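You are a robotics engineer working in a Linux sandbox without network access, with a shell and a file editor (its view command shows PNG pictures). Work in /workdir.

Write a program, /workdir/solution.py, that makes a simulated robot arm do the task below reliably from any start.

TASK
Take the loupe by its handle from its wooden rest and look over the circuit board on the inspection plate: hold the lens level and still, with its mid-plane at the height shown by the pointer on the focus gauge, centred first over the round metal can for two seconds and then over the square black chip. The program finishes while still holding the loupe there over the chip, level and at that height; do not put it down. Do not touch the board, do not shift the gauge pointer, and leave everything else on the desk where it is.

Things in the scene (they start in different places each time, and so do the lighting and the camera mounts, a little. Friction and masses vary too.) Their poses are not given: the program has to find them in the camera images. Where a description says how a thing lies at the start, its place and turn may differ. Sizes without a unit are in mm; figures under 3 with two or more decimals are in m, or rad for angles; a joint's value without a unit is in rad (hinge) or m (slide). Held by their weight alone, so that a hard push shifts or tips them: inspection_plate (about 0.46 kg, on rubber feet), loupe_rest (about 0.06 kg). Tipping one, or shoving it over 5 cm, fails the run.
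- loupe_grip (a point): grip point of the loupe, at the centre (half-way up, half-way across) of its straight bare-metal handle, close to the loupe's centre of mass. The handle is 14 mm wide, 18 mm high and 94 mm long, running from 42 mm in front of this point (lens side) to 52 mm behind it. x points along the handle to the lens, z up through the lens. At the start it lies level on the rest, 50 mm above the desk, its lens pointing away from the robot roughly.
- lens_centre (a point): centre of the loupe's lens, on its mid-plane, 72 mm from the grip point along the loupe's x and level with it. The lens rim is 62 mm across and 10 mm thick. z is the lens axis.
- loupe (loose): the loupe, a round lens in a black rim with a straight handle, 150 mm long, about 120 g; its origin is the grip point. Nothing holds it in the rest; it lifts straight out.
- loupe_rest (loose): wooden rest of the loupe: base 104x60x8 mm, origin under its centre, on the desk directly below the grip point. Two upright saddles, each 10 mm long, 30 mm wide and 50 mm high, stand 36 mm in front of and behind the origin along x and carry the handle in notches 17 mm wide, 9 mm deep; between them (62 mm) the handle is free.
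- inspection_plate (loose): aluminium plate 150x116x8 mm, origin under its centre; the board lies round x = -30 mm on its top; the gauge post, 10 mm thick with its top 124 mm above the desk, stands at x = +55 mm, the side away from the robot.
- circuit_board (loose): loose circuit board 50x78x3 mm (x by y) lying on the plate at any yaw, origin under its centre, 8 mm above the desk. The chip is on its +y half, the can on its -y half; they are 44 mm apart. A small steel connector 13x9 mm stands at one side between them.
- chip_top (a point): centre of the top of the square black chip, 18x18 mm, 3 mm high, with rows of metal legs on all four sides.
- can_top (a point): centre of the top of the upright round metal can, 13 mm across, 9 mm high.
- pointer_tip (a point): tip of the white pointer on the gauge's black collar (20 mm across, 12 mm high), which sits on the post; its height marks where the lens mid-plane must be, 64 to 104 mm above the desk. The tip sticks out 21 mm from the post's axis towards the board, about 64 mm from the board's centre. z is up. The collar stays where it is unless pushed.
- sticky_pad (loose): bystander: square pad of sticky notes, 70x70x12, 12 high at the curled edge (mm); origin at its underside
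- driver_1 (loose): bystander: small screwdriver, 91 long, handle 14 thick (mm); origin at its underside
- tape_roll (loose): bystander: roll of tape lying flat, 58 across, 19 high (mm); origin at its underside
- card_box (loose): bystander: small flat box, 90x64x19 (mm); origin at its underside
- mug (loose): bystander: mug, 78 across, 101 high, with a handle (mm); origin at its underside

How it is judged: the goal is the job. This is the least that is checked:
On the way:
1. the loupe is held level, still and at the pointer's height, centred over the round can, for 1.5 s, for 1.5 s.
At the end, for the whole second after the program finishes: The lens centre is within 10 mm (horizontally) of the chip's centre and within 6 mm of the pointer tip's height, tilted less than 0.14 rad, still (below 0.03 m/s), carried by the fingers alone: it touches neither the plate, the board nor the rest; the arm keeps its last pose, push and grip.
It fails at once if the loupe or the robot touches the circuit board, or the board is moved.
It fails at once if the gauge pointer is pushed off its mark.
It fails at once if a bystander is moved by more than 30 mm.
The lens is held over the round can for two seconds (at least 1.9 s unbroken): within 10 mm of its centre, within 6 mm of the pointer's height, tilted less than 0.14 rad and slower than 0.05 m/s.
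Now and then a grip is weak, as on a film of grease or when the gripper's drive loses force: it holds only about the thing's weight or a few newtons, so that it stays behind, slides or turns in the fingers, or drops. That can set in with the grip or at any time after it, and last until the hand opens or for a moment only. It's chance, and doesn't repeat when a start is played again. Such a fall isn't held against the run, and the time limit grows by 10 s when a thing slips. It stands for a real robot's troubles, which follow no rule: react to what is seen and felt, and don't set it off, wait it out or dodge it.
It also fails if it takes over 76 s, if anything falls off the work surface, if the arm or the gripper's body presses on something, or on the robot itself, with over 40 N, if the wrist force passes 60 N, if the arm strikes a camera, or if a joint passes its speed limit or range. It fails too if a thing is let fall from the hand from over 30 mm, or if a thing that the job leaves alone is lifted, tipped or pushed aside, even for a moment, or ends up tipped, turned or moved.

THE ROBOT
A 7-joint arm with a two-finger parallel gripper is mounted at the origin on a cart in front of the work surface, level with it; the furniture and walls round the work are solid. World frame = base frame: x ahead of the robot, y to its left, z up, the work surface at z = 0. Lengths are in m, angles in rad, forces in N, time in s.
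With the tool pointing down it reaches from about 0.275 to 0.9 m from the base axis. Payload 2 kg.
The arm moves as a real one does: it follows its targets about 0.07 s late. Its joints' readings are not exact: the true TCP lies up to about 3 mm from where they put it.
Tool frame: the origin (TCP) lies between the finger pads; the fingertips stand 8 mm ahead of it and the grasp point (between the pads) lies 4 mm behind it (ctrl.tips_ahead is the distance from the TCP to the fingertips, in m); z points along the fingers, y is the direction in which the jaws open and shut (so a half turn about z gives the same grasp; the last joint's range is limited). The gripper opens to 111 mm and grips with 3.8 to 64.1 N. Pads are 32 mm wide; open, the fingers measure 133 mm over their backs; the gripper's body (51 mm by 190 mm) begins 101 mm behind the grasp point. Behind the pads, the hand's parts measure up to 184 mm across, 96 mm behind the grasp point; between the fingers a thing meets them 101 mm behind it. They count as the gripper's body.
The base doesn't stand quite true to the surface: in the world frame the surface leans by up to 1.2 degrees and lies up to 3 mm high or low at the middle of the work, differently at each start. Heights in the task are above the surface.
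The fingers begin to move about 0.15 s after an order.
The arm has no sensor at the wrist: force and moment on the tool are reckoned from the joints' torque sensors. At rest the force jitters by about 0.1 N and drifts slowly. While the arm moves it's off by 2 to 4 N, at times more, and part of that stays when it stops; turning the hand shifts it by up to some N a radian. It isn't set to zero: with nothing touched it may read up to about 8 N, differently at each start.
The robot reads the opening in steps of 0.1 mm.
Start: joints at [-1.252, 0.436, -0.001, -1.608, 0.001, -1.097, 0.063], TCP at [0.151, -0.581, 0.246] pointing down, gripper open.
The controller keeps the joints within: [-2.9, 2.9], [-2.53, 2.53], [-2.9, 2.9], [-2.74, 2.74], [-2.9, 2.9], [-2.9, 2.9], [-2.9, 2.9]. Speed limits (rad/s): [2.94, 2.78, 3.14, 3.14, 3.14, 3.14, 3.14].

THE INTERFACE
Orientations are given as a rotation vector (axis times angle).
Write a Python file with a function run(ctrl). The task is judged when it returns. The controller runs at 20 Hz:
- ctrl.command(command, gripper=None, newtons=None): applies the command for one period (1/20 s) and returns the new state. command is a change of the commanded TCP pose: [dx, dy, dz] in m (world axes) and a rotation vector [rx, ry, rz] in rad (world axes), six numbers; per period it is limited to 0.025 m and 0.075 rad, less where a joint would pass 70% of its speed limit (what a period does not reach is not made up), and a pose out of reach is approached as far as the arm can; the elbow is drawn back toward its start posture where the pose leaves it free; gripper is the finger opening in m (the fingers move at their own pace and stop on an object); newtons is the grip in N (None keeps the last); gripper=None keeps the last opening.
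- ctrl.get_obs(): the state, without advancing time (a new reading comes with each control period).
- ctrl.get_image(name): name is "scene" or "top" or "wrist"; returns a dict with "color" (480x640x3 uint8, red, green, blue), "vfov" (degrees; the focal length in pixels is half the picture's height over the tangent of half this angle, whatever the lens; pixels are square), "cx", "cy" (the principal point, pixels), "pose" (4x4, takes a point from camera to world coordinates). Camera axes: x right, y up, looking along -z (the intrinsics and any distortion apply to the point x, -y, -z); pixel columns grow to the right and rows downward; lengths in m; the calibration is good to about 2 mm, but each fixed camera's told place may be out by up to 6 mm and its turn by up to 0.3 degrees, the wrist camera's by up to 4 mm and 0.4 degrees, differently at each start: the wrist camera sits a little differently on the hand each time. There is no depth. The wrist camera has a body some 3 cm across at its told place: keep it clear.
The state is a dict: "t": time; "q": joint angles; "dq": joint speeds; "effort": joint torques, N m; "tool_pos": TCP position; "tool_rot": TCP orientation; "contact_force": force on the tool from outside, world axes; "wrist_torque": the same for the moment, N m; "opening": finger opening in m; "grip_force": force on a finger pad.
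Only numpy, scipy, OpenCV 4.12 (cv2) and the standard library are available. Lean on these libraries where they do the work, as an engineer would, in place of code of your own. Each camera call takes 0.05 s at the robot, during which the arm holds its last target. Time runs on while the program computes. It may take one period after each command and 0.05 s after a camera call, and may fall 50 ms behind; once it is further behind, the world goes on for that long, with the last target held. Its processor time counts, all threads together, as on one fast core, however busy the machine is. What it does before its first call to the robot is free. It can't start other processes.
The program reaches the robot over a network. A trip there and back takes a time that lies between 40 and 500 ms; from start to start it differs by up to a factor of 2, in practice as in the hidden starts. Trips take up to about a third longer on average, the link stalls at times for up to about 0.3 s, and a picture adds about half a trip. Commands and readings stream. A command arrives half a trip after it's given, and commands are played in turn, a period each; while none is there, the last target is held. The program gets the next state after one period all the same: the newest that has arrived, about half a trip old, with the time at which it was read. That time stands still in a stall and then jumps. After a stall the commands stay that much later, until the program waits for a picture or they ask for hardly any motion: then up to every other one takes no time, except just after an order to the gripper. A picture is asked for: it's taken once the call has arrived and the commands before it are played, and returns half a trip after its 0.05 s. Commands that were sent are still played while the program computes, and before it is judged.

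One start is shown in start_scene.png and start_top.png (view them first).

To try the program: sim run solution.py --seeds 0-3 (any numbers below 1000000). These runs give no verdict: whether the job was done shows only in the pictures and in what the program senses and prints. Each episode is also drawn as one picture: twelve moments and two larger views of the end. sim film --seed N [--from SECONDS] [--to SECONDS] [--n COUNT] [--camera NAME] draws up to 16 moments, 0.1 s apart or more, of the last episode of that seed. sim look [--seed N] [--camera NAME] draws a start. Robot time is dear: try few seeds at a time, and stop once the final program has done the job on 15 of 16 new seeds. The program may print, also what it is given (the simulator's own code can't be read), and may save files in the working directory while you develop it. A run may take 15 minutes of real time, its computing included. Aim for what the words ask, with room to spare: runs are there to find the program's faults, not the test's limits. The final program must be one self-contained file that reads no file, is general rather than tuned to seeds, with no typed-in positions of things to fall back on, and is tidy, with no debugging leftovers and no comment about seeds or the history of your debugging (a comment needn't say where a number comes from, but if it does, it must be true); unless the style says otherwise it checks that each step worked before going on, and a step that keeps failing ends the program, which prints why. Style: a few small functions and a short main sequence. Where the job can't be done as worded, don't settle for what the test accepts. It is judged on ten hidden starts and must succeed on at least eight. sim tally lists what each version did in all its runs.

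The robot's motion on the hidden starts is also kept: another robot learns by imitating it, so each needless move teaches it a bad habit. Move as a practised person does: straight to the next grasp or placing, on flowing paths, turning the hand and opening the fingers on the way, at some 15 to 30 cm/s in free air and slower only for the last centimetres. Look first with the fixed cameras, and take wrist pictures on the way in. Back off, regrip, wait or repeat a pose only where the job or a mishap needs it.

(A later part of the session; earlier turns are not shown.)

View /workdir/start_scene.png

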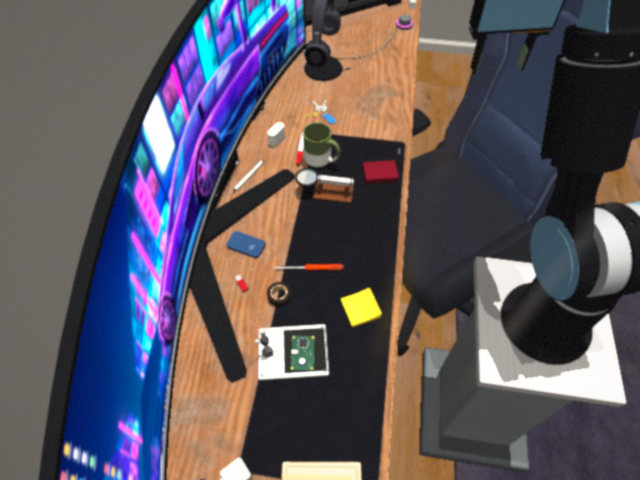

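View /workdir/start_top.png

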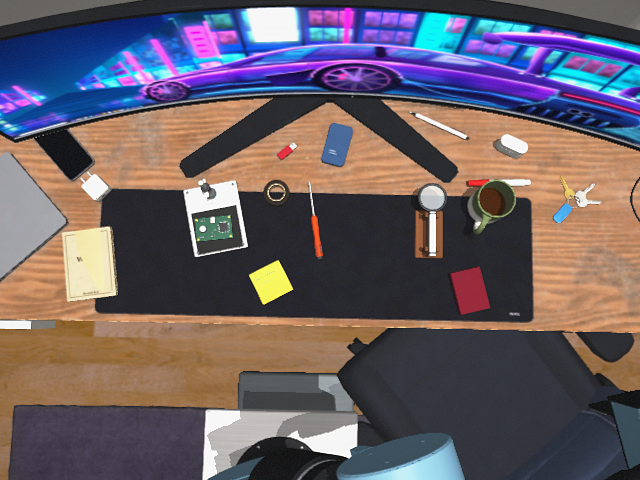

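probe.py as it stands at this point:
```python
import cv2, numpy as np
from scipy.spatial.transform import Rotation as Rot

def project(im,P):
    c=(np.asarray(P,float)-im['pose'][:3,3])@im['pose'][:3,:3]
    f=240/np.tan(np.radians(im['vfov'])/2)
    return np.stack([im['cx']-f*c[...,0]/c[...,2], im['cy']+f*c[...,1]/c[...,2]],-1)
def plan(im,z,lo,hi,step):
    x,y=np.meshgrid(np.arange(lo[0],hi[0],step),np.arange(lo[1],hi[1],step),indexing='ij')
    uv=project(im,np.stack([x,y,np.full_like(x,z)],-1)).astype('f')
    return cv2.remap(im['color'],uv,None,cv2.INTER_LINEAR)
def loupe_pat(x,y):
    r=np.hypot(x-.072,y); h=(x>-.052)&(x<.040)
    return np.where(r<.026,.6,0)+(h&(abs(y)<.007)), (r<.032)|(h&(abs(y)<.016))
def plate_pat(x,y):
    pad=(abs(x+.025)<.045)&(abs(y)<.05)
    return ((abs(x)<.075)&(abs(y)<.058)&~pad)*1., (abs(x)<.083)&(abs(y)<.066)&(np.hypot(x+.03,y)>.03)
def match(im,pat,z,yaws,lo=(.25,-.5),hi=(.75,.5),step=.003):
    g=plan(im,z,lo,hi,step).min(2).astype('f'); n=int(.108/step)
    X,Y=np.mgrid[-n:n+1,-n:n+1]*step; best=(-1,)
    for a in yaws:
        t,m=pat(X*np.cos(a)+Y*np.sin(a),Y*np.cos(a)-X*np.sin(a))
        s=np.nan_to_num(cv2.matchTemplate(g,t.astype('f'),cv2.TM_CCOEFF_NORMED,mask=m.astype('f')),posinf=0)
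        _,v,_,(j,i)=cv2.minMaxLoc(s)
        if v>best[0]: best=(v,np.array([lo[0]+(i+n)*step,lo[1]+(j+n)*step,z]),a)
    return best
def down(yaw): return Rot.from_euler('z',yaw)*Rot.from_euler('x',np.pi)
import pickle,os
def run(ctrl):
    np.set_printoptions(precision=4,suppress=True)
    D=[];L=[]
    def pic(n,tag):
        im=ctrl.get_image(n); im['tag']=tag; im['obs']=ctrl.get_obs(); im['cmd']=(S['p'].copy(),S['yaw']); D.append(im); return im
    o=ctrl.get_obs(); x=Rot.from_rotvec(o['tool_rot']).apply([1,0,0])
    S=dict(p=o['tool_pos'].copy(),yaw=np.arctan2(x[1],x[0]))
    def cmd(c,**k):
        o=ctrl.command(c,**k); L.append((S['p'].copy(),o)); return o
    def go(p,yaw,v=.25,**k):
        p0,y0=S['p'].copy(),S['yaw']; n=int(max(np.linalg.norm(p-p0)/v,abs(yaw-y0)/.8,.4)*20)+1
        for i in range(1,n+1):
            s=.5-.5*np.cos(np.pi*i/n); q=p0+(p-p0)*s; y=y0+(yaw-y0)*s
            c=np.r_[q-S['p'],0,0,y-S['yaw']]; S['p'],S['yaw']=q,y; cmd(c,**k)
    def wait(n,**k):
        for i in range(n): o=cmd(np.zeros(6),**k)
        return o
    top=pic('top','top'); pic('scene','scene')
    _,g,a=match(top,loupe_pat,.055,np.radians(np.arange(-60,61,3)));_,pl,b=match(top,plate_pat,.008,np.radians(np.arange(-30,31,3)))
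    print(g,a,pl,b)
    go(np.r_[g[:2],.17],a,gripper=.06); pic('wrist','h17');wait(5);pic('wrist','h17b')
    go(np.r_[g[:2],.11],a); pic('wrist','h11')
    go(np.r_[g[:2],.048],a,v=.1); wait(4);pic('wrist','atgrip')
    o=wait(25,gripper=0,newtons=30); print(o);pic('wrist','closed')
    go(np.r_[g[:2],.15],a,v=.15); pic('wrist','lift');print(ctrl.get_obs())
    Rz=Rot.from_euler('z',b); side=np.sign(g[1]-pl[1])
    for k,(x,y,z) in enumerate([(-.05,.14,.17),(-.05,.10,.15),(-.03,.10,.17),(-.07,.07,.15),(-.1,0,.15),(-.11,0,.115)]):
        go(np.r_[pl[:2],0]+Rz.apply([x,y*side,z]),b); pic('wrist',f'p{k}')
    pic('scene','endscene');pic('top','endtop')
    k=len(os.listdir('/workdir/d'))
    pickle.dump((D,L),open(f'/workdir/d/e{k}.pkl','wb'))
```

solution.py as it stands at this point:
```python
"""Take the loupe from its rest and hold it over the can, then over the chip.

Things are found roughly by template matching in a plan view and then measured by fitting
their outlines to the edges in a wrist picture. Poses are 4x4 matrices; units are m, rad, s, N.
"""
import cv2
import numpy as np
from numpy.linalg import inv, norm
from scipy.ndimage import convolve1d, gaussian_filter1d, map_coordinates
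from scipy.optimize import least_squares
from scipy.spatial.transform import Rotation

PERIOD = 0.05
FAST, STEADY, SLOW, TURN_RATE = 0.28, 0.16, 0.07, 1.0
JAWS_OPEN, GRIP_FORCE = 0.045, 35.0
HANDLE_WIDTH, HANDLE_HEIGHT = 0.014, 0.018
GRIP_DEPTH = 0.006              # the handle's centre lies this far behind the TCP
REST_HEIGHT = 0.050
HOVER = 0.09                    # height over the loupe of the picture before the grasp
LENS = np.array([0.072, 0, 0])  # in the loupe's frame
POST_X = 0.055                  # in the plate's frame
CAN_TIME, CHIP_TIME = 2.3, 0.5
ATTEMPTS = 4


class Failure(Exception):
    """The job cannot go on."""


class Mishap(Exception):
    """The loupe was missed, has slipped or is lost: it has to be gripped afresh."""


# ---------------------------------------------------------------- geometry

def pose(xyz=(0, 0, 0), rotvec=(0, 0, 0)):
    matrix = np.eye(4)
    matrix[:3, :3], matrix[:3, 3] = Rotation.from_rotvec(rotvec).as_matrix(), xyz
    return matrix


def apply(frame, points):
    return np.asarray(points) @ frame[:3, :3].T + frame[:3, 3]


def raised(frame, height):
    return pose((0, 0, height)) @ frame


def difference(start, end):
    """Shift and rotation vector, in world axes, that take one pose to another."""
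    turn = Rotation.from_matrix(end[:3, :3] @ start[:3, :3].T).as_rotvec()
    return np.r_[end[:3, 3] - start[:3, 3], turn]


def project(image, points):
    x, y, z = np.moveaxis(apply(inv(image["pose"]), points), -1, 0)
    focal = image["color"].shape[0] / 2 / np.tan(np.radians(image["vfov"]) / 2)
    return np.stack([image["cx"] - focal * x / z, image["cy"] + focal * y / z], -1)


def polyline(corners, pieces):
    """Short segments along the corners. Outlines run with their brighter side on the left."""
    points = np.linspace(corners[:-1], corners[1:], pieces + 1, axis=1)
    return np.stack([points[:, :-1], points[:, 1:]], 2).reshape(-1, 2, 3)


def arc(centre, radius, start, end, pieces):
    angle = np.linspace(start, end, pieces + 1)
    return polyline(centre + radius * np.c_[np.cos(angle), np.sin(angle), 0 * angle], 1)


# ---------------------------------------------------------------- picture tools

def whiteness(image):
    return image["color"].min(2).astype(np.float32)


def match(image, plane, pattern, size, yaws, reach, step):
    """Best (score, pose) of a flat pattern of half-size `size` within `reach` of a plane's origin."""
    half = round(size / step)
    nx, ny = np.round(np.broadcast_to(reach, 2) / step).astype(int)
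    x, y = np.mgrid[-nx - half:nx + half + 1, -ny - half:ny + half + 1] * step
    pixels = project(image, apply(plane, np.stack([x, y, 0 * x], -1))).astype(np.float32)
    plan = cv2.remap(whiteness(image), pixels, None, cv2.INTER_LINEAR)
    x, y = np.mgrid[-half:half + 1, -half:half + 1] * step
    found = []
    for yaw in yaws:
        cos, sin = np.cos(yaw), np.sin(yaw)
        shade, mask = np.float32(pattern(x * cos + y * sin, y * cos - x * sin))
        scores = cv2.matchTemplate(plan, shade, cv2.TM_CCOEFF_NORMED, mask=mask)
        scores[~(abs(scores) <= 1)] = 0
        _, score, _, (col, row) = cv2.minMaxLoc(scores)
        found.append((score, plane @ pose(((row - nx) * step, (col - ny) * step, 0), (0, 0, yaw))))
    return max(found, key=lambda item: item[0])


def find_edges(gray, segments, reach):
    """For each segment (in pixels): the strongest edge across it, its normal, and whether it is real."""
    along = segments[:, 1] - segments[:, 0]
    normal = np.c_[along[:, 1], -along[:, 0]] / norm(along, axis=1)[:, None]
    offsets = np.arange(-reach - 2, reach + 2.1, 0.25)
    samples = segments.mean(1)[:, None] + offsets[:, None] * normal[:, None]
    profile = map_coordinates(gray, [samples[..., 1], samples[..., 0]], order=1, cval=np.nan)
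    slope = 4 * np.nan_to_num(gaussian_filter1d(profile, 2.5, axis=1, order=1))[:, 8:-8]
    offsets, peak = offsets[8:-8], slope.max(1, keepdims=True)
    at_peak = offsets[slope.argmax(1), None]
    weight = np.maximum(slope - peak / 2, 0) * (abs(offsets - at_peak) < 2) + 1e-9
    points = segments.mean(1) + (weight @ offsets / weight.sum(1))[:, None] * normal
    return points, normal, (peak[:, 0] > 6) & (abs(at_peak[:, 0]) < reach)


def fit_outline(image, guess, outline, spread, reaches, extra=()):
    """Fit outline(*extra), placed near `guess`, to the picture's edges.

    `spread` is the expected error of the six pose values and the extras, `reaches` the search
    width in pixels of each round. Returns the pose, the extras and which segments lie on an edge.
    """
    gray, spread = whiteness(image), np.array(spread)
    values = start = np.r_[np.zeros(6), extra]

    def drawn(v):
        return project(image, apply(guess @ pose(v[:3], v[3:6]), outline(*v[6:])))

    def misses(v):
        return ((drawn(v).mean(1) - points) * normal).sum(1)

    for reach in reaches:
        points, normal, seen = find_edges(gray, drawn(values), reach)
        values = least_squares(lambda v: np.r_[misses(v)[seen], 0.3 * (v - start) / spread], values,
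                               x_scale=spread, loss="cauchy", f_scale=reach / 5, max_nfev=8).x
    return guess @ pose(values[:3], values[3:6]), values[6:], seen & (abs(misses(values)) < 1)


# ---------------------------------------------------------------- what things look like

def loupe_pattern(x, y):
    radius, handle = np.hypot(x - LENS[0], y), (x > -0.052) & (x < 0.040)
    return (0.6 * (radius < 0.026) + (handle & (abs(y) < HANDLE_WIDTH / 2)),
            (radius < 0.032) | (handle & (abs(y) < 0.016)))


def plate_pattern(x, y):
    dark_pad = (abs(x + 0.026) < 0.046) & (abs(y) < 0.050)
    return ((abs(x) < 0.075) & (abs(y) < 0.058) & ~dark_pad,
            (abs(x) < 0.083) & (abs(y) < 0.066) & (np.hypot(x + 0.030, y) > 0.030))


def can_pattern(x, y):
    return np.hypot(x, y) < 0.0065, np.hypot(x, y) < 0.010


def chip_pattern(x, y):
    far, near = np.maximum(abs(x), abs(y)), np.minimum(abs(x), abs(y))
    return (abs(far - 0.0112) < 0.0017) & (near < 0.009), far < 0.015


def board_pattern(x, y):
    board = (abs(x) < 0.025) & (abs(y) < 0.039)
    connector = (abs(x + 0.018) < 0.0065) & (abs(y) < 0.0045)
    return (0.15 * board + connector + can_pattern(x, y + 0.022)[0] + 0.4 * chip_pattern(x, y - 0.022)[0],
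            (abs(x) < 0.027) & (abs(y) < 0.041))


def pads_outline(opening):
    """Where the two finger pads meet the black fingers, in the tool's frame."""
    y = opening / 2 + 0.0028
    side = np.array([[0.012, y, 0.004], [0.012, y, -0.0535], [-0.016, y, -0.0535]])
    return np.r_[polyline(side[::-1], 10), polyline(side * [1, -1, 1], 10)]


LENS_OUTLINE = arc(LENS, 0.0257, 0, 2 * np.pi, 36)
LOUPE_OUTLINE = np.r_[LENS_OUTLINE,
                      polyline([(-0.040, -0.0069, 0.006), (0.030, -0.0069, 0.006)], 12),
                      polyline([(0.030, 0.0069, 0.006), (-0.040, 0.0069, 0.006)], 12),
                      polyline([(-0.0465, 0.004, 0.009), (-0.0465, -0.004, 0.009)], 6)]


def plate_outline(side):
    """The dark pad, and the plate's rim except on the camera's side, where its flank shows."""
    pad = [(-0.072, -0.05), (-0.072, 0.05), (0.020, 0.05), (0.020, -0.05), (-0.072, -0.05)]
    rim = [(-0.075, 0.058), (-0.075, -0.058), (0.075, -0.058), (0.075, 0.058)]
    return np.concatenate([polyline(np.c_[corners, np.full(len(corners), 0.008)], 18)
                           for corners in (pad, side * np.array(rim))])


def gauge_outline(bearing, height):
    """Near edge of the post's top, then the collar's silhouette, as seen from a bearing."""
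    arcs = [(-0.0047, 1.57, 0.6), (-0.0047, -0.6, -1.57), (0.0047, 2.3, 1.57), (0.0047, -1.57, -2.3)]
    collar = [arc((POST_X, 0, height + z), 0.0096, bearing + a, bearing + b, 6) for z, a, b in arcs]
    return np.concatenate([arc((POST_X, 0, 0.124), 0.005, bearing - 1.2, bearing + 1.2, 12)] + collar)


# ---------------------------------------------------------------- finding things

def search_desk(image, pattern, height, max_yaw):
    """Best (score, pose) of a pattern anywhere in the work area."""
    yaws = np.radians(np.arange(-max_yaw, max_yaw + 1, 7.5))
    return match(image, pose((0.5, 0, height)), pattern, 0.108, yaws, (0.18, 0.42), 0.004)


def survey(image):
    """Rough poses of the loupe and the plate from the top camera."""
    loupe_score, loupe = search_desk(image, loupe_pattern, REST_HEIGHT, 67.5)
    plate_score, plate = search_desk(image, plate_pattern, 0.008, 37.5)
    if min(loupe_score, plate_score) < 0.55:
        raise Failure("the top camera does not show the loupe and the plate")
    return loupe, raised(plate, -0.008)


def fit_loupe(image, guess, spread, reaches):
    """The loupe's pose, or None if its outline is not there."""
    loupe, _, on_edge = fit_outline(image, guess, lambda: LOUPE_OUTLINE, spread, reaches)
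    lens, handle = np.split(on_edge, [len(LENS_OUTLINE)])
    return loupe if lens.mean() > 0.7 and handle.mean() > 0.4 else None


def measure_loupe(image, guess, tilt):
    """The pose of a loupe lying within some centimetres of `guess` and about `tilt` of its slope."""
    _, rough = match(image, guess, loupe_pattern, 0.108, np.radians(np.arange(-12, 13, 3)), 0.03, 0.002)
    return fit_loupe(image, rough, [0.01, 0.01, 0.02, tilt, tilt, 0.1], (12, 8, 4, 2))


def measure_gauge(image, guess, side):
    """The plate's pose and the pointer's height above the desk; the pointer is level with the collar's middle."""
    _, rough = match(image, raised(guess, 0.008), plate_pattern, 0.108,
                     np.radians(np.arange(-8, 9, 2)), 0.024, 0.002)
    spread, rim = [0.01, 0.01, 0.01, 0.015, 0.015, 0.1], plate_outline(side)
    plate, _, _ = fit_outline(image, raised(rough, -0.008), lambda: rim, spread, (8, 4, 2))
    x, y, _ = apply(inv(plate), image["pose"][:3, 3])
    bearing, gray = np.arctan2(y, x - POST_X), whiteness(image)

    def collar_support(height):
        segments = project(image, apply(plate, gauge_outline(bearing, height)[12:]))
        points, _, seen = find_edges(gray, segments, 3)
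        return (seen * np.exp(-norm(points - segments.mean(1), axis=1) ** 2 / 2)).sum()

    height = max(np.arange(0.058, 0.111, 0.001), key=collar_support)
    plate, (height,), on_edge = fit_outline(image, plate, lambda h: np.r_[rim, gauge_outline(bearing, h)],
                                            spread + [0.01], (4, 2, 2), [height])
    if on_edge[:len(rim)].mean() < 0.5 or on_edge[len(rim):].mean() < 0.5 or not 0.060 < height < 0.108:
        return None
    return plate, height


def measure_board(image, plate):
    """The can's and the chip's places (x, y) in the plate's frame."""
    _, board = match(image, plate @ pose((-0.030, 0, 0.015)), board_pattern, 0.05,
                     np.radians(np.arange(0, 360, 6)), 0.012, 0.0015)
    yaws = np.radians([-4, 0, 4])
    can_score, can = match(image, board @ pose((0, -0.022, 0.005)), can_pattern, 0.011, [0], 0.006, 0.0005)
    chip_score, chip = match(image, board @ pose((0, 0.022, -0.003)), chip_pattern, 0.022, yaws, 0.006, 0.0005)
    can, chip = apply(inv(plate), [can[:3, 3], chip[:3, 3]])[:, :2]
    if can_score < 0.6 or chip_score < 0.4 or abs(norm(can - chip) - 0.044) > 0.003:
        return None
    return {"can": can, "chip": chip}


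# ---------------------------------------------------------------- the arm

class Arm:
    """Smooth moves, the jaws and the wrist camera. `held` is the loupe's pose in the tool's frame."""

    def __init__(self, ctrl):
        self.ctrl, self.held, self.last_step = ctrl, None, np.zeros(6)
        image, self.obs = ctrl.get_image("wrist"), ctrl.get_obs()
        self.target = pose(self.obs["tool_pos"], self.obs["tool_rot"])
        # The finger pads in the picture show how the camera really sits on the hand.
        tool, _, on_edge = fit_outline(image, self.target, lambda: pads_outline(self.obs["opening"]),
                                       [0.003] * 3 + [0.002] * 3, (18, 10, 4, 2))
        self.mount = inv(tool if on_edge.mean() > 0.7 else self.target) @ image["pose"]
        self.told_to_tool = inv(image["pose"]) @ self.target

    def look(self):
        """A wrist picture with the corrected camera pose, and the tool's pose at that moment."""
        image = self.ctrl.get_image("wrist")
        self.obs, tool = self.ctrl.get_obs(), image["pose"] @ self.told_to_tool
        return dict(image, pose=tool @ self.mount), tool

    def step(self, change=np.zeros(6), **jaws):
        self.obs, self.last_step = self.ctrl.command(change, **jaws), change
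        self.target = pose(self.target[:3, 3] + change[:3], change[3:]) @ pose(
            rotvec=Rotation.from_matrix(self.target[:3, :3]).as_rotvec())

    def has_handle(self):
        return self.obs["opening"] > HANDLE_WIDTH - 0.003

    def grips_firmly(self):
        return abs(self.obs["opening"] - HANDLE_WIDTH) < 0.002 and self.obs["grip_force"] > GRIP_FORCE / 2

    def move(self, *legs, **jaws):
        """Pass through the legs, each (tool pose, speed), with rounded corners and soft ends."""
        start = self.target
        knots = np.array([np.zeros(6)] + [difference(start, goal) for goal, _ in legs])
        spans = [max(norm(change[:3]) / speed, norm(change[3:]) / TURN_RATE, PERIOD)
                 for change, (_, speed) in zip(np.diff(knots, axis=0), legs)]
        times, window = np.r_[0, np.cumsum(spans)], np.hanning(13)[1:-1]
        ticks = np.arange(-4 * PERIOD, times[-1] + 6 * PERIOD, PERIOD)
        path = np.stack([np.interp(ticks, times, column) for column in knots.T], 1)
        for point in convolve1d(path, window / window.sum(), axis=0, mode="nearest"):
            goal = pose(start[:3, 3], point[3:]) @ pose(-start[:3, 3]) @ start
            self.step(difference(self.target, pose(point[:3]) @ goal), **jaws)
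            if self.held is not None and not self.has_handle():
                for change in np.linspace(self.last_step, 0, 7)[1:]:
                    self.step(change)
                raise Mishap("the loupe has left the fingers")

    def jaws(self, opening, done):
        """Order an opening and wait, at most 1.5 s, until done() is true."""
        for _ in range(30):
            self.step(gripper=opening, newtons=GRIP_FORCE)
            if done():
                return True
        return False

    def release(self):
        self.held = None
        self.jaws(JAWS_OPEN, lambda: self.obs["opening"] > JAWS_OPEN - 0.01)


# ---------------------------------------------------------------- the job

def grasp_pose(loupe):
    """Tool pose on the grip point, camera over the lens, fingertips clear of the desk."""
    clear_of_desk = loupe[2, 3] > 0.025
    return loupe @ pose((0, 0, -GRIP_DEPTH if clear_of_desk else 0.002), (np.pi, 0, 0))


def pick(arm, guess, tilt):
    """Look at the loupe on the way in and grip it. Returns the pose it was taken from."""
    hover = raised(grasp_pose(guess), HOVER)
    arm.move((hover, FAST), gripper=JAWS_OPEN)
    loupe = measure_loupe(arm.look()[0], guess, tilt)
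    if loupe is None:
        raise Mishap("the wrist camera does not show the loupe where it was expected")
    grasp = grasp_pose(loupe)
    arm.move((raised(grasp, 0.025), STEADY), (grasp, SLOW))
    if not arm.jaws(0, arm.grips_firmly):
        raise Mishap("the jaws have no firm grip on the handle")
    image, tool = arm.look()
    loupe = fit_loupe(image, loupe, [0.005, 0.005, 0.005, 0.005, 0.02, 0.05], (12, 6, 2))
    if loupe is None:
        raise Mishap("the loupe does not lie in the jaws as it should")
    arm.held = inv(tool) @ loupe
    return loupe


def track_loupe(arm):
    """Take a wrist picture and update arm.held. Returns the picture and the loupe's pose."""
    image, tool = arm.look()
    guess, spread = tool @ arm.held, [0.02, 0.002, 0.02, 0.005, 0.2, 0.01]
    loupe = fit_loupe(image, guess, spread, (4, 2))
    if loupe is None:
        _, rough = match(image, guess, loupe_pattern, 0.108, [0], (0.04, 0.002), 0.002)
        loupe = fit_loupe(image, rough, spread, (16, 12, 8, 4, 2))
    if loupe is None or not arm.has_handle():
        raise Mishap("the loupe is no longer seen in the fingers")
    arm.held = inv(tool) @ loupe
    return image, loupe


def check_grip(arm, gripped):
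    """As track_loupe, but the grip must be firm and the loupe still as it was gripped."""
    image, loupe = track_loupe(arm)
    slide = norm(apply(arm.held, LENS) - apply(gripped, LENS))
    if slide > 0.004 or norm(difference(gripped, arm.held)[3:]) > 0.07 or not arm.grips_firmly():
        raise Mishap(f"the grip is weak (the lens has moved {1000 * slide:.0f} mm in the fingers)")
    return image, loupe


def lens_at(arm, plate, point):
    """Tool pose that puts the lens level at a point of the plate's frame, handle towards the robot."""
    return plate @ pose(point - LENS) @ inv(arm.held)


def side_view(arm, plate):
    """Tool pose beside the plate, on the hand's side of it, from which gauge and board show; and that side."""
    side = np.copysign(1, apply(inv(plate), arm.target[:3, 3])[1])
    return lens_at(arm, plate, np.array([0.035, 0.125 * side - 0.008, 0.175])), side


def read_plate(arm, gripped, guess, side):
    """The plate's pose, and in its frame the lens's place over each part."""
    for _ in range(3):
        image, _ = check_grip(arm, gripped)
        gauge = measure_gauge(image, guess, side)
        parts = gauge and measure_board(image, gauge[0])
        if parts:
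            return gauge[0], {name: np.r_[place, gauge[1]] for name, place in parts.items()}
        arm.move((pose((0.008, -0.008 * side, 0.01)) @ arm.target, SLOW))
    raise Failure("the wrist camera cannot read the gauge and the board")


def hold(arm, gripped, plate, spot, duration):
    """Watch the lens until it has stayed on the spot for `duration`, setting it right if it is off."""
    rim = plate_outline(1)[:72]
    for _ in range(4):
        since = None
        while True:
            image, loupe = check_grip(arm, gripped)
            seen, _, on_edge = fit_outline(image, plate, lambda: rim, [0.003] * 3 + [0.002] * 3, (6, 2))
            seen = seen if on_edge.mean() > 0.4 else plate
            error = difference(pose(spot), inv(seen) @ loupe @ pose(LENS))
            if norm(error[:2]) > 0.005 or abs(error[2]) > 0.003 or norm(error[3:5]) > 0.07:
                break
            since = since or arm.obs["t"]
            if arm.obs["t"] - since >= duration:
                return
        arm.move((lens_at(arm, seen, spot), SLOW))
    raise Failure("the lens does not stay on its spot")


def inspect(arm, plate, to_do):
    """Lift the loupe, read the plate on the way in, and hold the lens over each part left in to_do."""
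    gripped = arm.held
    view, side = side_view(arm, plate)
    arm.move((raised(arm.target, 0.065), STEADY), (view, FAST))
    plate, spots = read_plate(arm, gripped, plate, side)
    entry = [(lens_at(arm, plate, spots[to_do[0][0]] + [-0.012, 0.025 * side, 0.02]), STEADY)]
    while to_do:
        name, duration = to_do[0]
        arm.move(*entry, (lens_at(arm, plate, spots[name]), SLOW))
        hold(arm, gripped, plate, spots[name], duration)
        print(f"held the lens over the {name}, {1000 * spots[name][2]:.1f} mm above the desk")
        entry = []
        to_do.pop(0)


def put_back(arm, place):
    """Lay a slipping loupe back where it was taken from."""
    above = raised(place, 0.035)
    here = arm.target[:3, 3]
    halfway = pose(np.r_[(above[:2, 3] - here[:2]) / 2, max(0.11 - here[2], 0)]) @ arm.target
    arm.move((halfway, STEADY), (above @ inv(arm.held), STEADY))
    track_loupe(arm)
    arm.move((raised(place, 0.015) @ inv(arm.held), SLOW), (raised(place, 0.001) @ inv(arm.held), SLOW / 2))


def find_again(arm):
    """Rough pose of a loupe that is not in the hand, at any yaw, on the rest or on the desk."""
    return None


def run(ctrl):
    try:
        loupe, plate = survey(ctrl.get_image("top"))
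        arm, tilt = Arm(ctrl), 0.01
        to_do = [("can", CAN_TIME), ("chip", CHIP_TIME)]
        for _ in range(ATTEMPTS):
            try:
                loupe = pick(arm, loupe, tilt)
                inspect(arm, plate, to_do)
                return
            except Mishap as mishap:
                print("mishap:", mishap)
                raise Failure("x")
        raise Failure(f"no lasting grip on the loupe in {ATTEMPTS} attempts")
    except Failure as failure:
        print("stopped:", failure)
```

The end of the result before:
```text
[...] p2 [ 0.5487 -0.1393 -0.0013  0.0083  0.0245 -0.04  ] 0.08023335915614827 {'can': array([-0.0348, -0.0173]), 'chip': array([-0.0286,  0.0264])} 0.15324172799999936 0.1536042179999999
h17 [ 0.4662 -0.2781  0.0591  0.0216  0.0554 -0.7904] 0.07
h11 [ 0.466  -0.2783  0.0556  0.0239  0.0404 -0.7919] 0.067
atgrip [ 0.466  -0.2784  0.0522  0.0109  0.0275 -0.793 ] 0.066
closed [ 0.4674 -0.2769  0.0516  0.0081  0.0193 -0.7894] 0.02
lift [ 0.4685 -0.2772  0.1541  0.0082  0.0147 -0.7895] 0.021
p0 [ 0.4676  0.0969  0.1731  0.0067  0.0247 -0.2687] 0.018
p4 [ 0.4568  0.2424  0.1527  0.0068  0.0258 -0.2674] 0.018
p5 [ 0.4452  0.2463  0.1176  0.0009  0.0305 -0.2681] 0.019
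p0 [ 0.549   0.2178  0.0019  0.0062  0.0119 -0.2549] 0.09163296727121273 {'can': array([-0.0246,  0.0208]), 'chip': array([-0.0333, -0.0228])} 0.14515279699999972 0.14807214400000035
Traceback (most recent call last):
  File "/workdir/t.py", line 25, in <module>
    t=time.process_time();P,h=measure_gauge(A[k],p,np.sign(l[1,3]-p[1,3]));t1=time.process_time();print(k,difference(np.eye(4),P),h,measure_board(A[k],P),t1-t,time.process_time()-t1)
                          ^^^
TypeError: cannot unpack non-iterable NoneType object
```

```bash
cd /workdir; python3 - <<'E'
s=open('solution.py').read()
s=s.replace("[[0.012, y, 0.004], [0.012, y, -0.0535], [-0.016, y, -0.0535]]","[[0.014, y, 0.004], [0.014, y, -0.0535], [-0.013, y, -0.0535]]")
s=s.replace('''    for reach in reaches:
        points, normal, seen = find_edges(gray, drawn(values), reach)
        values = least_squares(lambda v: np.r_[misses(v)[seen], 0.3 * (v - start) / spread], values,
                               x_scale=spread, loss="cauchy", f_scale=reach / 5, max_nfev=8).x
''','''    def cost(v):
        softness = reach / 4
        return np.r_[softness * np.arctan(misses(v)[seen] / softness), 0.5 * (v - start) / spread]

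    for reach in reaches:
        points, normal, seen = find_edges(gray, drawn(values), reach)
        values = least_squares(cost, values, x_scale=spread, max_nfev=10).x
''')
open('solution.py','w').write(s)
E
cat > t2.py <<'E'
from solution import *
import pickle,time,cal
np.set_printoptions(precision=4,suppress=True,linewidth=160)
out=[]
for f,tilt in [('d/e2.pkl',(.01,.026,0)),('d/e3.pkl',(.006,.012,0))]:
    A={d['tag']:d for d in pickle.load(open(f,'rb'))[0]}
    l,p=survey(A['top'])
    for k in ['h17','h11','atgrip','closed','lift','p0','p5']:
        if k[0] in 'ha': L=measure_loupe(A[k],l,.001)
        else:
            o=A[k]['obs'];L=pose(o['tool_pos']+[0,0,.002],(0,0,A[k]['cmd'][1]));L=measure_loupe(A[k],L,.001)
        L=pose(L[:3,3],tilt)@pose(rotvec=(0,0,difference(np.eye(4),L)[5]))
        ol=lambda a,b,c,d:np.r_[LOUPE_OUTLINE[:-6],polyline([(a,.003,.009),(a,-.003,.009)],4),polyline([(b,-.003,.009),(b,.003,.009)],4),polyline([(c,.003,.009),(c,-.003,.009)],4),polyline([(d,-.003,.009),(d,.003,.009)],4)]
        L,e,ok=fit_outline(A[k],L,ol,[.01,.01,.01,1e-4,1e-4,.1]+[.003]*4,(4,3,2),[-.0445,-.047,.0385,.037])
        print(k,difference(np.eye(4),L),e,e[:2].mean(),ok[-16:].mean())
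    for k in ['p0','p1','p2']:
        print(k,measure_gauge(A[k],p,np.sign(l[1,3]-p[1,3])) is not None)
E
python3 t2.py
```

```text
h17 [ 0.5288  0.1448  0.0562  0.0092  0.0263 -0.0635] [-0.0429 -0.0455  0.0382  0.0367] -0.044182146426453975 1.0
h11 [ 0.5292  0.1444  0.0557  0.0092  0.0263 -0.0641] [-0.0427 -0.0451  0.0381  0.0369] -0.043875935511627884 1.0
atgrip [ 0.5295  0.144   0.0545  0.0092  0.0263 -0.0649] [-0.0425 -0.045   0.038   0.037 ] -0.04371200355483722 1.0
closed [ 0.5301  0.1477  0.0544  0.0086  0.0265 -0.1043] [-0.0424 -0.045   0.038   0.037 ] -0.04372709099742823 1.0
lift [ 0.5309  0.1477  0.1578  0.0087  0.0265 -0.0999] [-0.0424 -0.0451  0.0381  0.0368] -0.04375096076510031 1.0
p0 [ 0.5049  0.0079  0.1751  0.0091  0.0263 -0.0668] [-0.0427 -0.0454  0.0381  0.0368] -0.04407435102337869 1.0
p5 [ 0.4369 -0.1276  0.1207  0.0094  0.0262 -0.0491] [-0.043  -0.0457  0.038   0.0369] -0.0443502468668371 1.0
p0 True
p1 True
p2 True
h17 [ 0.4663 -0.2777  0.0561  0.0009  0.0137 -0.7957] [-0.0481 -0.047   0.0388  0.0374] -0.047547278326522675 0.75
h11 [ 0.4657 -0.2784  0.0533  0.001   0.0137 -0.7881] [-0.0422 -0.047   0.0386  0.0372] -0.044596169497090235 0.75
atgrip [ 0.4659 -0.2785  0.0511  0.0009  0.0137 -0.7914] [-0.0424 -0.047   0.0385  0.0372] -0.04470704974067517 0.75
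closed [ 0.4674 -0.2769  0.051   0.001   0.0137 -0.7885] [-0.0425 -0.047   0.0385  0.0371] -0.04475537368836427 0.75
lift [ 0.4684 -0.2772  0.1538  0.001   0.0137 -0.7889] [-0.0423 -0.047   0.0384  0.037 ] -0.044625123058588165 0.75
p0 [ 0.4675  0.0969  0.1722  0.0044  0.0127 -0.2677] [-0.0427 -0.045   0.0383  0.0369] -0.043889810217533035 1.0
p5 [ 0.4451  0.2462  0.1164  0.0044  0.0127 -0.2677] [-0.0431 -0.0453  0.0383  0.0369] -0.044171580413674694 1.0
p0 True
p1 False
p2 True
```

```bash
cd /workdir; sed -i 's/-0.0465/-0.0426/g; s/arc(LENS, 0.0257/arc(LENS, 0.0259/' solution.py; cat > t2.py <<'E'
import solution
from solution import *
import pickle,time,cal
np.set_printoptions(precision=4,suppress=True,linewidth=160)
F=solution.fit_outline;out=[]
def ff(im,g,ol,*a):
    r=F(im,g,ol,*a);print(difference(np.eye(4),g),difference(np.eye(4),r[0]),r[1],r[2].mean());out.append(cal.draw(im,apply(r[0],ol(*r[1]))));return r
solution.fit_outline=ff
A={d['tag']:d for d in pickle.load(open('d/e3.pkl','rb'))[0]}
l,p=survey(A['top'])
measure_gauge(A['p1'],p,-1);cv2.imwrite('m.png',np.hstack(out))
E
python3 t2.py
```

View /workdir/m.png

```text
[ 0.5484  0.2191  0.      0.      0.     -0.2269] [ 0.5492  0.2173  0.0023 -0.0005  0.0016 -0.258 ] [] 0.9682539682539683
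[ 0.5492  0.2173  0.0023 -0.0005  0.0016 -0.258 ] [ 0.5492  0.2174  0.0019  0.0059  0.0108 -0.2572] [0.0733] 0.8518518518518519
```

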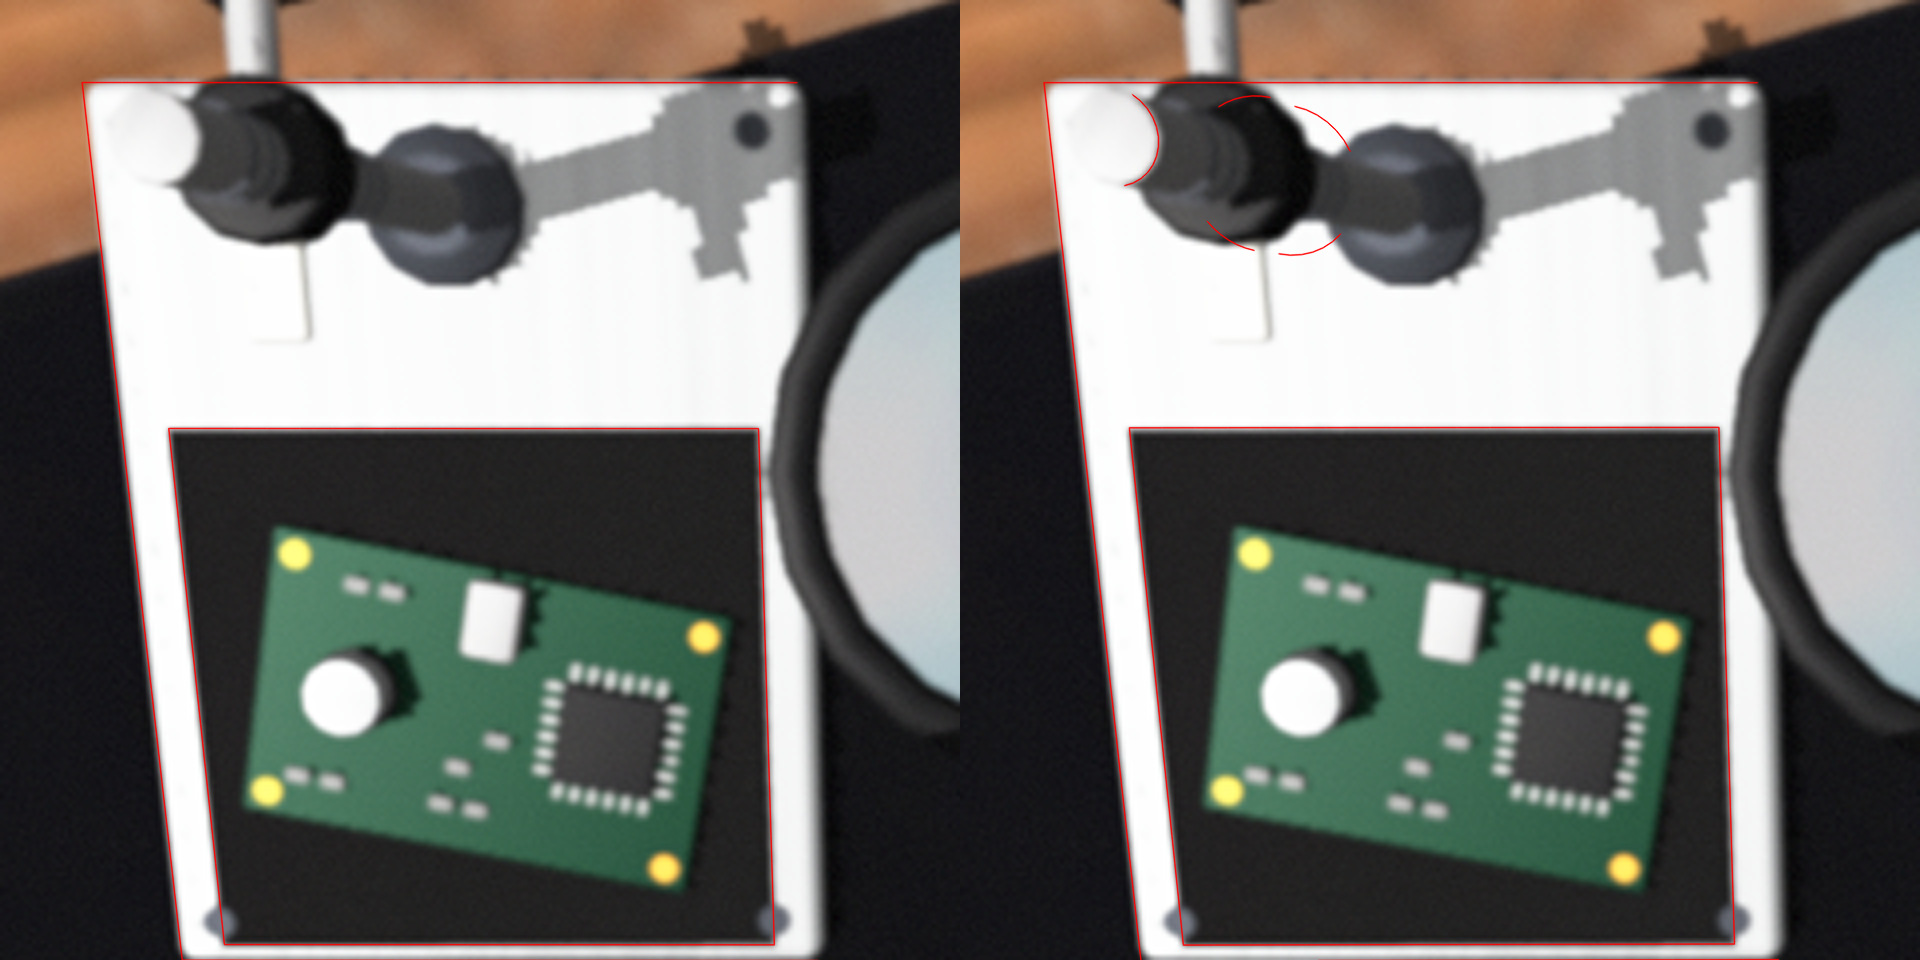

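```bash
cd /workdir; python3 - <<'E'
s=open('solution.py').read()
a=s.index('def gauge_outline'); b=s.index('# ---------------------------------------------------------------- finding things')
s=s[:a]+'''def collar_outline(bearing, height, radius=0.0096):
    """The silhouette of the chamfered collar on either side of the post, as seen from a bearing."""
    arcs = [(-0.0047, 1.57, 0.6), (-0.0047, -0.6, -1.57), (0.0047, 2.3, 1.57), (0.0047, -1.57, -2.3)]
    return np.concatenate([arc((POST_X, 0, height + z), radius, bearing + a, bearing + b, 6)
                           for z, a, b in arcs])


'''+s[b:]
a=s.index('    spread, rim = [0.01'); b=s.index('def measure_board')
s=s[:a]+'''    spread, rim = [0.01, 0.01, 0.01, 0.015, 0.015, 0.1], plate_outline(side)
    plate, _, _ = fit_outline(image, raised(rough, -0.008), lambda: rim, spread, (8, 4))
    x, y, _ = apply(inv(plate), image["pose"][:3, 3])
    bearing, gray = np.arctan2(y, x - POST_X), whiteness(image)
    stand = np.r_[rim, arc((POST_X, 0, 0.124), 0.005, bearing - 1.2, bearing + 1.2, 16)]
    plate, _, _ = fit_outline(image, plate, lambda: stand, spread, (8, 3))

    def shade(height, radius):
        pixels = project(image, apply(plate, collar_outline(bearing, height, radius).mean(1)))
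        return np.log(map_coordinates(gray, pixels.T[::-1], order=1) + 20).sum()

    height = max(np.arange(0.058, 0.111, 0.001), key=lambda h: shade(h, 0.0108) - shade(h, 0.0084))
    plate, (height,), on_edge = fit_outline(image, plate, lambda h: np.r_[stand, collar_outline(bearing, h)],
                                            spread + [0.01], (3, 2), [height])
    support = min(part.mean() for part in np.split(on_edge, [len(rim), len(stand)]))
    return (plate, height) if support > 0.55 and 0.060 < height < 0.108 else None


'''+s[b:]
a=s.index('def find_again')
s=s[:a]+'''def find_again(arm, plate):
    """Rough pose of the loupe after a mishap: by the wrist camera, or else by the top camera."""
    x, y, z = arm.target[:3, 3]
    yaws = np.radians(np.arange(-150, 151, 10))
    level = pose((x, y, max(z, 0.19)), (0, 0, np.arctan2(*arm.target[1::-1, 0]))) @ pose(rotvec=(np.pi, 0, 0))
    arm.move((raised(arm.target, max(0.09 - z, 0)), STEADY), (level, FAST))
    image, _ = arm.look()
    found = [match(image, pose((x, y, height)), loupe_pattern, 0.108, yaws, 0.16, 0.004)
             for height in (HANDLE_HEIGHT / 2, REST_HEIGHT)]
    for _, rough in sorted(found, key=lambda item: -item[0]):
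        loupe = measure_loupe(image, rough, 0.1)
        if loupe is not None:
            return loupe
    arm.move((pose((0.28 - x, 0, 0.04)) @ level, FAST))
    image = arm.ctrl.get_image("top")
    score, rough = max((search_desk(image, loupe_pattern, height, 150)
                        for height in (HANDLE_HEIGHT / 2, REST_HEIGHT)), key=lambda item: item[0])
    if score < 0.55:
        raise Failure("no camera shows the loupe")
    return rough


def recover(arm, plate, place):
    """Get the loupe out of the hand and say where it lies."""
    if arm.held is not None and arm.has_handle():
        try:
            put_back(arm, place)
            arm.release()
            return place
        except Mishap as mishap:
            print("mishap:", mishap)
    arm.release()
    return find_again(arm, plate)


def run(ctrl):
    try:
        loupe, plate = survey(ctrl.get_image("top"))
        arm, tilt = Arm(ctrl), 0.01
        to_do = [("can", CAN_TIME), ("chip", CHIP_TIME)]
        for _ in range(ATTEMPTS):
            try:
                loupe = pick(arm, loupe, tilt)
                return inspect(arm, plate, to_do)
            except Mishap as mishap:
                print("mishap:", mishap)
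                loupe, tilt = recover(arm, plate, loupe), 0.1
        raise Failure(f"no lasting grip on the loupe in {ATTEMPTS} attempts")
    except Failure as failure:
        print("stopped:", failure)
'''
open('solution.py','w').write(s)
E
cat > devtail.py <<'E'

# ---- development wrapper
import pickle as _p, os as _os
_run=run; _LOG=[]; _PICS=[]; _FITS=[]
class _Ctrl:
    def __init__(s,c): s.c=c; s.tips_ahead=c.tips_ahead
    def get_obs(s): return s.c.get_obs()
    def command(s,cmd,**k):
        k=_hook(s,k); o=s.c.command(cmd,**k); _LOG.append((np.array(cmd),k,o)); return o
    def get_image(s,n):
        im=s.c.get_image(n); o=s.c.get_obs(); _PICS.append(dict(im,obs=o,tag='%s %.1f'%(n,o['t']))); return im
def _hook(s,k): return k
def _f(v):
    if isinstance(v,np.ndarray) and v.shape==(4,4): return str((difference(np.eye(4),v)*[1e3,1e3,1e3,1,1,1]).round(3)[:3].round(1))+str(difference(np.eye(4),v)[3:].round(3))
    if isinstance(v,tuple): return ' '.join(_f(x) for x in v if not(isinstance(x,dict) and 'color' in x))
    if isinstance(v,dict): return str({k:(x*1e3).round(1).tolist() for k,x in v.items()})
    return str(v)
def _wrap(n):
    f=globals()[n]
    def g(*a):
        r=f(*a); print('  %.1f'%_PICS[-1]['obs']['t'],n,_f(r)); return r
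    globals()[n]=g
for _n in ['survey','measure_loupe','pick','measure_gauge','measure_board']: _wrap(_n)
_fo=fit_outline
def fit_outline(im,g,ol,sp,re,extra=()):
    r=_fo(im,g,ol,sp,re,extra); _FITS.append((len(_PICS)-1,im['pose'],r[0],ol(*r[1]),r[2])); return r
_tl=track_loupe; _H=[]
def track_loupe(arm):
    r=_tl(arm); _H.append((round(arm.obs['t'],1),*(apply(arm.held,LENS)*1e3).round(1).tolist(),round(float(arm.held[2,0]),3),round(arm.obs['grip_force']))); return r
def run(ctrl):
    np.set_printoptions(suppress=True,linewidth=200)
    try:
        _run(_Ctrl(ctrl))
        print('  held',_H[0] if _H else 0,_H[-1] if _H else 0,len(_H))
        if len(_FITS)>2 and len(_FITS[-1][3])==72: print('  last lens in plate',_f(inv(_FITS[-1][2])@_FITS[-2][2]@pose(LENS)),_FITS[-1][4].mean())
    finally:
        k=len(_os.listdir('/workdir/d')); _p.dump((_PICS,_LOG,_FITS,_H),open(f'/workdir/d/r{k}.pkl','wb')); print('  saved',k)
E
OMP_NUM_THREADS=1 python3 t.py | tail -22 && cat solution.py devtail.py > dev.py && sim run dev.py --seeds 3-5
```

```text
26 0.82 [0.48   0.252  0.1309] 0.82 [ 0.528  -0.216  -0.2618] 0.18
7 [-0.0013 -0.0029 -0.0008  0.0002  0.0001 -0.001 ] 1.0 0.035
27 [-0.0017 -0.0003  0.0014  0.0006  0.001  -0.0009] 1.0 0.04
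28 [ 0.0022  0.0028 -0.0008 -0.0007  0.0003  0.0022] 1.0 0.039
29 [ 0.0005 -0.0008 -0.0019  0.0005  0.0003  0.0032] 1.0 0.031
30 [ 0.0039 -0.0002  0.0002  0.0006  0.0007  0.0023] 1.0 0.034
31 [-0.0021 -0.0016 -0.0007 -0.0008  0.0004 -0.0008] 1.0 0.032
32 [-0.0021  0.0005  0.0025  0.0007  0.     -0.0017] 1.0 0.032
33 [ 0.0009  0.0013  0.0017  0.0001  0.0014 -0.0006] 1.0 0.031
34 [-0.0006 -0.0011  0.0023 -0.0003  0.001   0.0003] 1.0 0.033
35 [-0.0018  0.0005 -0.0014  0.0001  0.0001  0.0017] 1.0 0.032
36 [ 0.0016  0.0015 -0.0003  0.0002 -0.0001 -0.0008] 1.0 0.031
37 [-0.0004 -0.0029  0.0028  0.0008 -0.0004 -0.0012] 1.0 0.032
38 [ 0.0022 -0.0001 -0.0033 -0.0005 -0.001   0.0004] 1.0 0.03
h17 [ 0.5287  0.1447  0.0525  0.0012  0.0029 -0.0624] 0.069
h11 [ 0.5292  0.1444  0.0553  0.0038  0.0317 -0.0636] 0.068
atgrip [ 0.5295  0.144   0.054   0.0042  0.0328 -0.0646] 0.066
closed [ 0.5302  0.1476  0.0538  0.0039  0.0375 -0.1036] 0.022
lift [ 0.5309  0.1477  0.1572  0.0055  0.0376 -0.1   ] 0.023
p0 [ 0.5049  0.0073  0.175   0.0009  0.0431 -0.0584] 0.023
p4 [ 0.4499 -0.1256  0.155   0.0022  0.0454 -0.0488] 0.023
p5 [ 0.437  -0.1276  0.1209  0.0035  0.0472 -0.0502] 0.022
seed 3: ran (28.36 s, 1.76 s of it while the program computed)
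  peaks (forces smoothed over 0.04 s; joint_speed as a share of its limit): {'wrist_N': 5.8, 'joint_speed': 0.24}
  printed:
      0.3 survey [440. 228.  50.][0. 0. 0.] [ 500. -196.    0.][ 0.     0.    -0.262]
      4.8 measure_loupe [438.6 234.1  52.7][0.    0.017 0.06 ]
      7.2 pick [439.3 233.9  51.1][0.001 0.002 0.059]
    mishap: the loupe has left the fingers
      10.2 measure_loupe None
      10.2 measure_loupe None
      14.3 measure_loupe [438.6 232.5  51.9][0.006 0.014 0.056]
      16.8 pick [439.5 232.3  51.2][0.006 0.001 0.055]
      19.3 measure_gauge [ 503.  -186.1   -4.6][ 0.02  -0.015 -0.191] 0.09016377036768226
      19.3 measure_board {'can': [-10.8, 13.4], 'chip': [-16.9, -29.7]}
    held the lens over the can, 90.2 mm above the desk
    held the lens over the chip, 90.2 mm above the desk
      held (19.3, 72.7, -0.2, -4.9, -0.006, 35) (26.9, 72.7, -0.1, -5.4, -0.011, 35) 11
      last lens in plate [-15.9 -29.7  89.4][ 0.    -0.004  0.002] 0.8055555555555556
      saved 6
seed 4: ran (17.8 s, 0.68 s of it while the program computed)
  peaks (forces smoothed over 0.04 s; joint_speed as a share of its limit): {'wrist_N': 5.92, 'joint_speed': 0.18}
  printed:
      0.3 survey [ 568. -188.   50.][ 0.     0.    -0.393] [548. 176.   0.][ 0.     0.    -0.262]
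      3.9 measure_loupe [ 573.7 -186.2   58.8][ 0.005  0.023 -0.363]
      6.4 pick [ 574.5 -186.3   56.4][ 0.006  0.032 -0.365]
      8.7 measure_gauge [551.7 183.    1.2][-0.009  0.025 -0.18 ] 0.10151563680308905
      8.7 measure_board {'can': [-23.6, 27.6], 'chip': [-32.1, -15.7]}
    held the lens over the can, 101.5 mm above the desk
    held the lens over the chip, 101.5 mm above the desk
      held (8.7, 72.6, -0.1, -2.3, 0.011, 35) (16.3, 72.6, -0.2, -1.9, 0.016, 35) 11
      last lens in plate [-33.8 -15.5 101. ][-0.     0.002  0.001] 0.7916666666666666
      saved 5
seed 5: ran (18.88 s, 0.71 s of it while the program computed)
  peaks (forces smoothed over 0.04 s; joint_speed as a share of its limit): {'wrist_N': 6.76, 'joint_speed': 0.19}
  printed:
      0.5 survey [460.  56.  50.][0. 0. 0.] [ 564. -160.    0.][ 0.     0.    -0.262]
      4.9 measure_loupe [460.   59.5  54.2][-0.     0.001 -0.023]
      7.5 pick [460.3  59.3  52.1][-0.001 -0.022 -0.023]
      9.5 measure_gauge [ 565.9 -156.8   -3.7][ 0.023  0.013 -0.26 ] 0.08423325297154857
      9.5 measure_board {'can': [-23.2, -16.9], 'chip': [-20.6, 27.6]}
    held the lens over the can, 84.2 mm above the desk
    held the lens over the chip, 84.2 mm above the desk
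      held (9.5, 72.1, 0.1, -5.1, -0.021, 35) (17.4, 72.1, 0.1, -5.0, -0.021, 35) 9
      last lens in plate [-20.6  26.8  83.1][-0.    -0.002  0.001] 0.8611111111111112
      saved 4
seed 3 drawn, picture: /workdir/pics/film_7_3.png
seed 4 drawn, picture: /workdir/pics/film_7_4.png
seed 5 drawn, picture: /workdir/pics/film_7_5.png
3 run
Traceback (most recent call last):
  File "/workdir/t.py", line 25, in <module>
    t=time.process_time();P,h=measure_gauge(A[k],p,np.sign(l[1,3]-p[1,3]));t1=time.process_time();print(k,difference(np.eye(4),P),h,measure_board(A[k],P),t1-t,time.process_time()-t1)
                          ^^^
TypeError: cannot unpack non-iterable NoneType object
```

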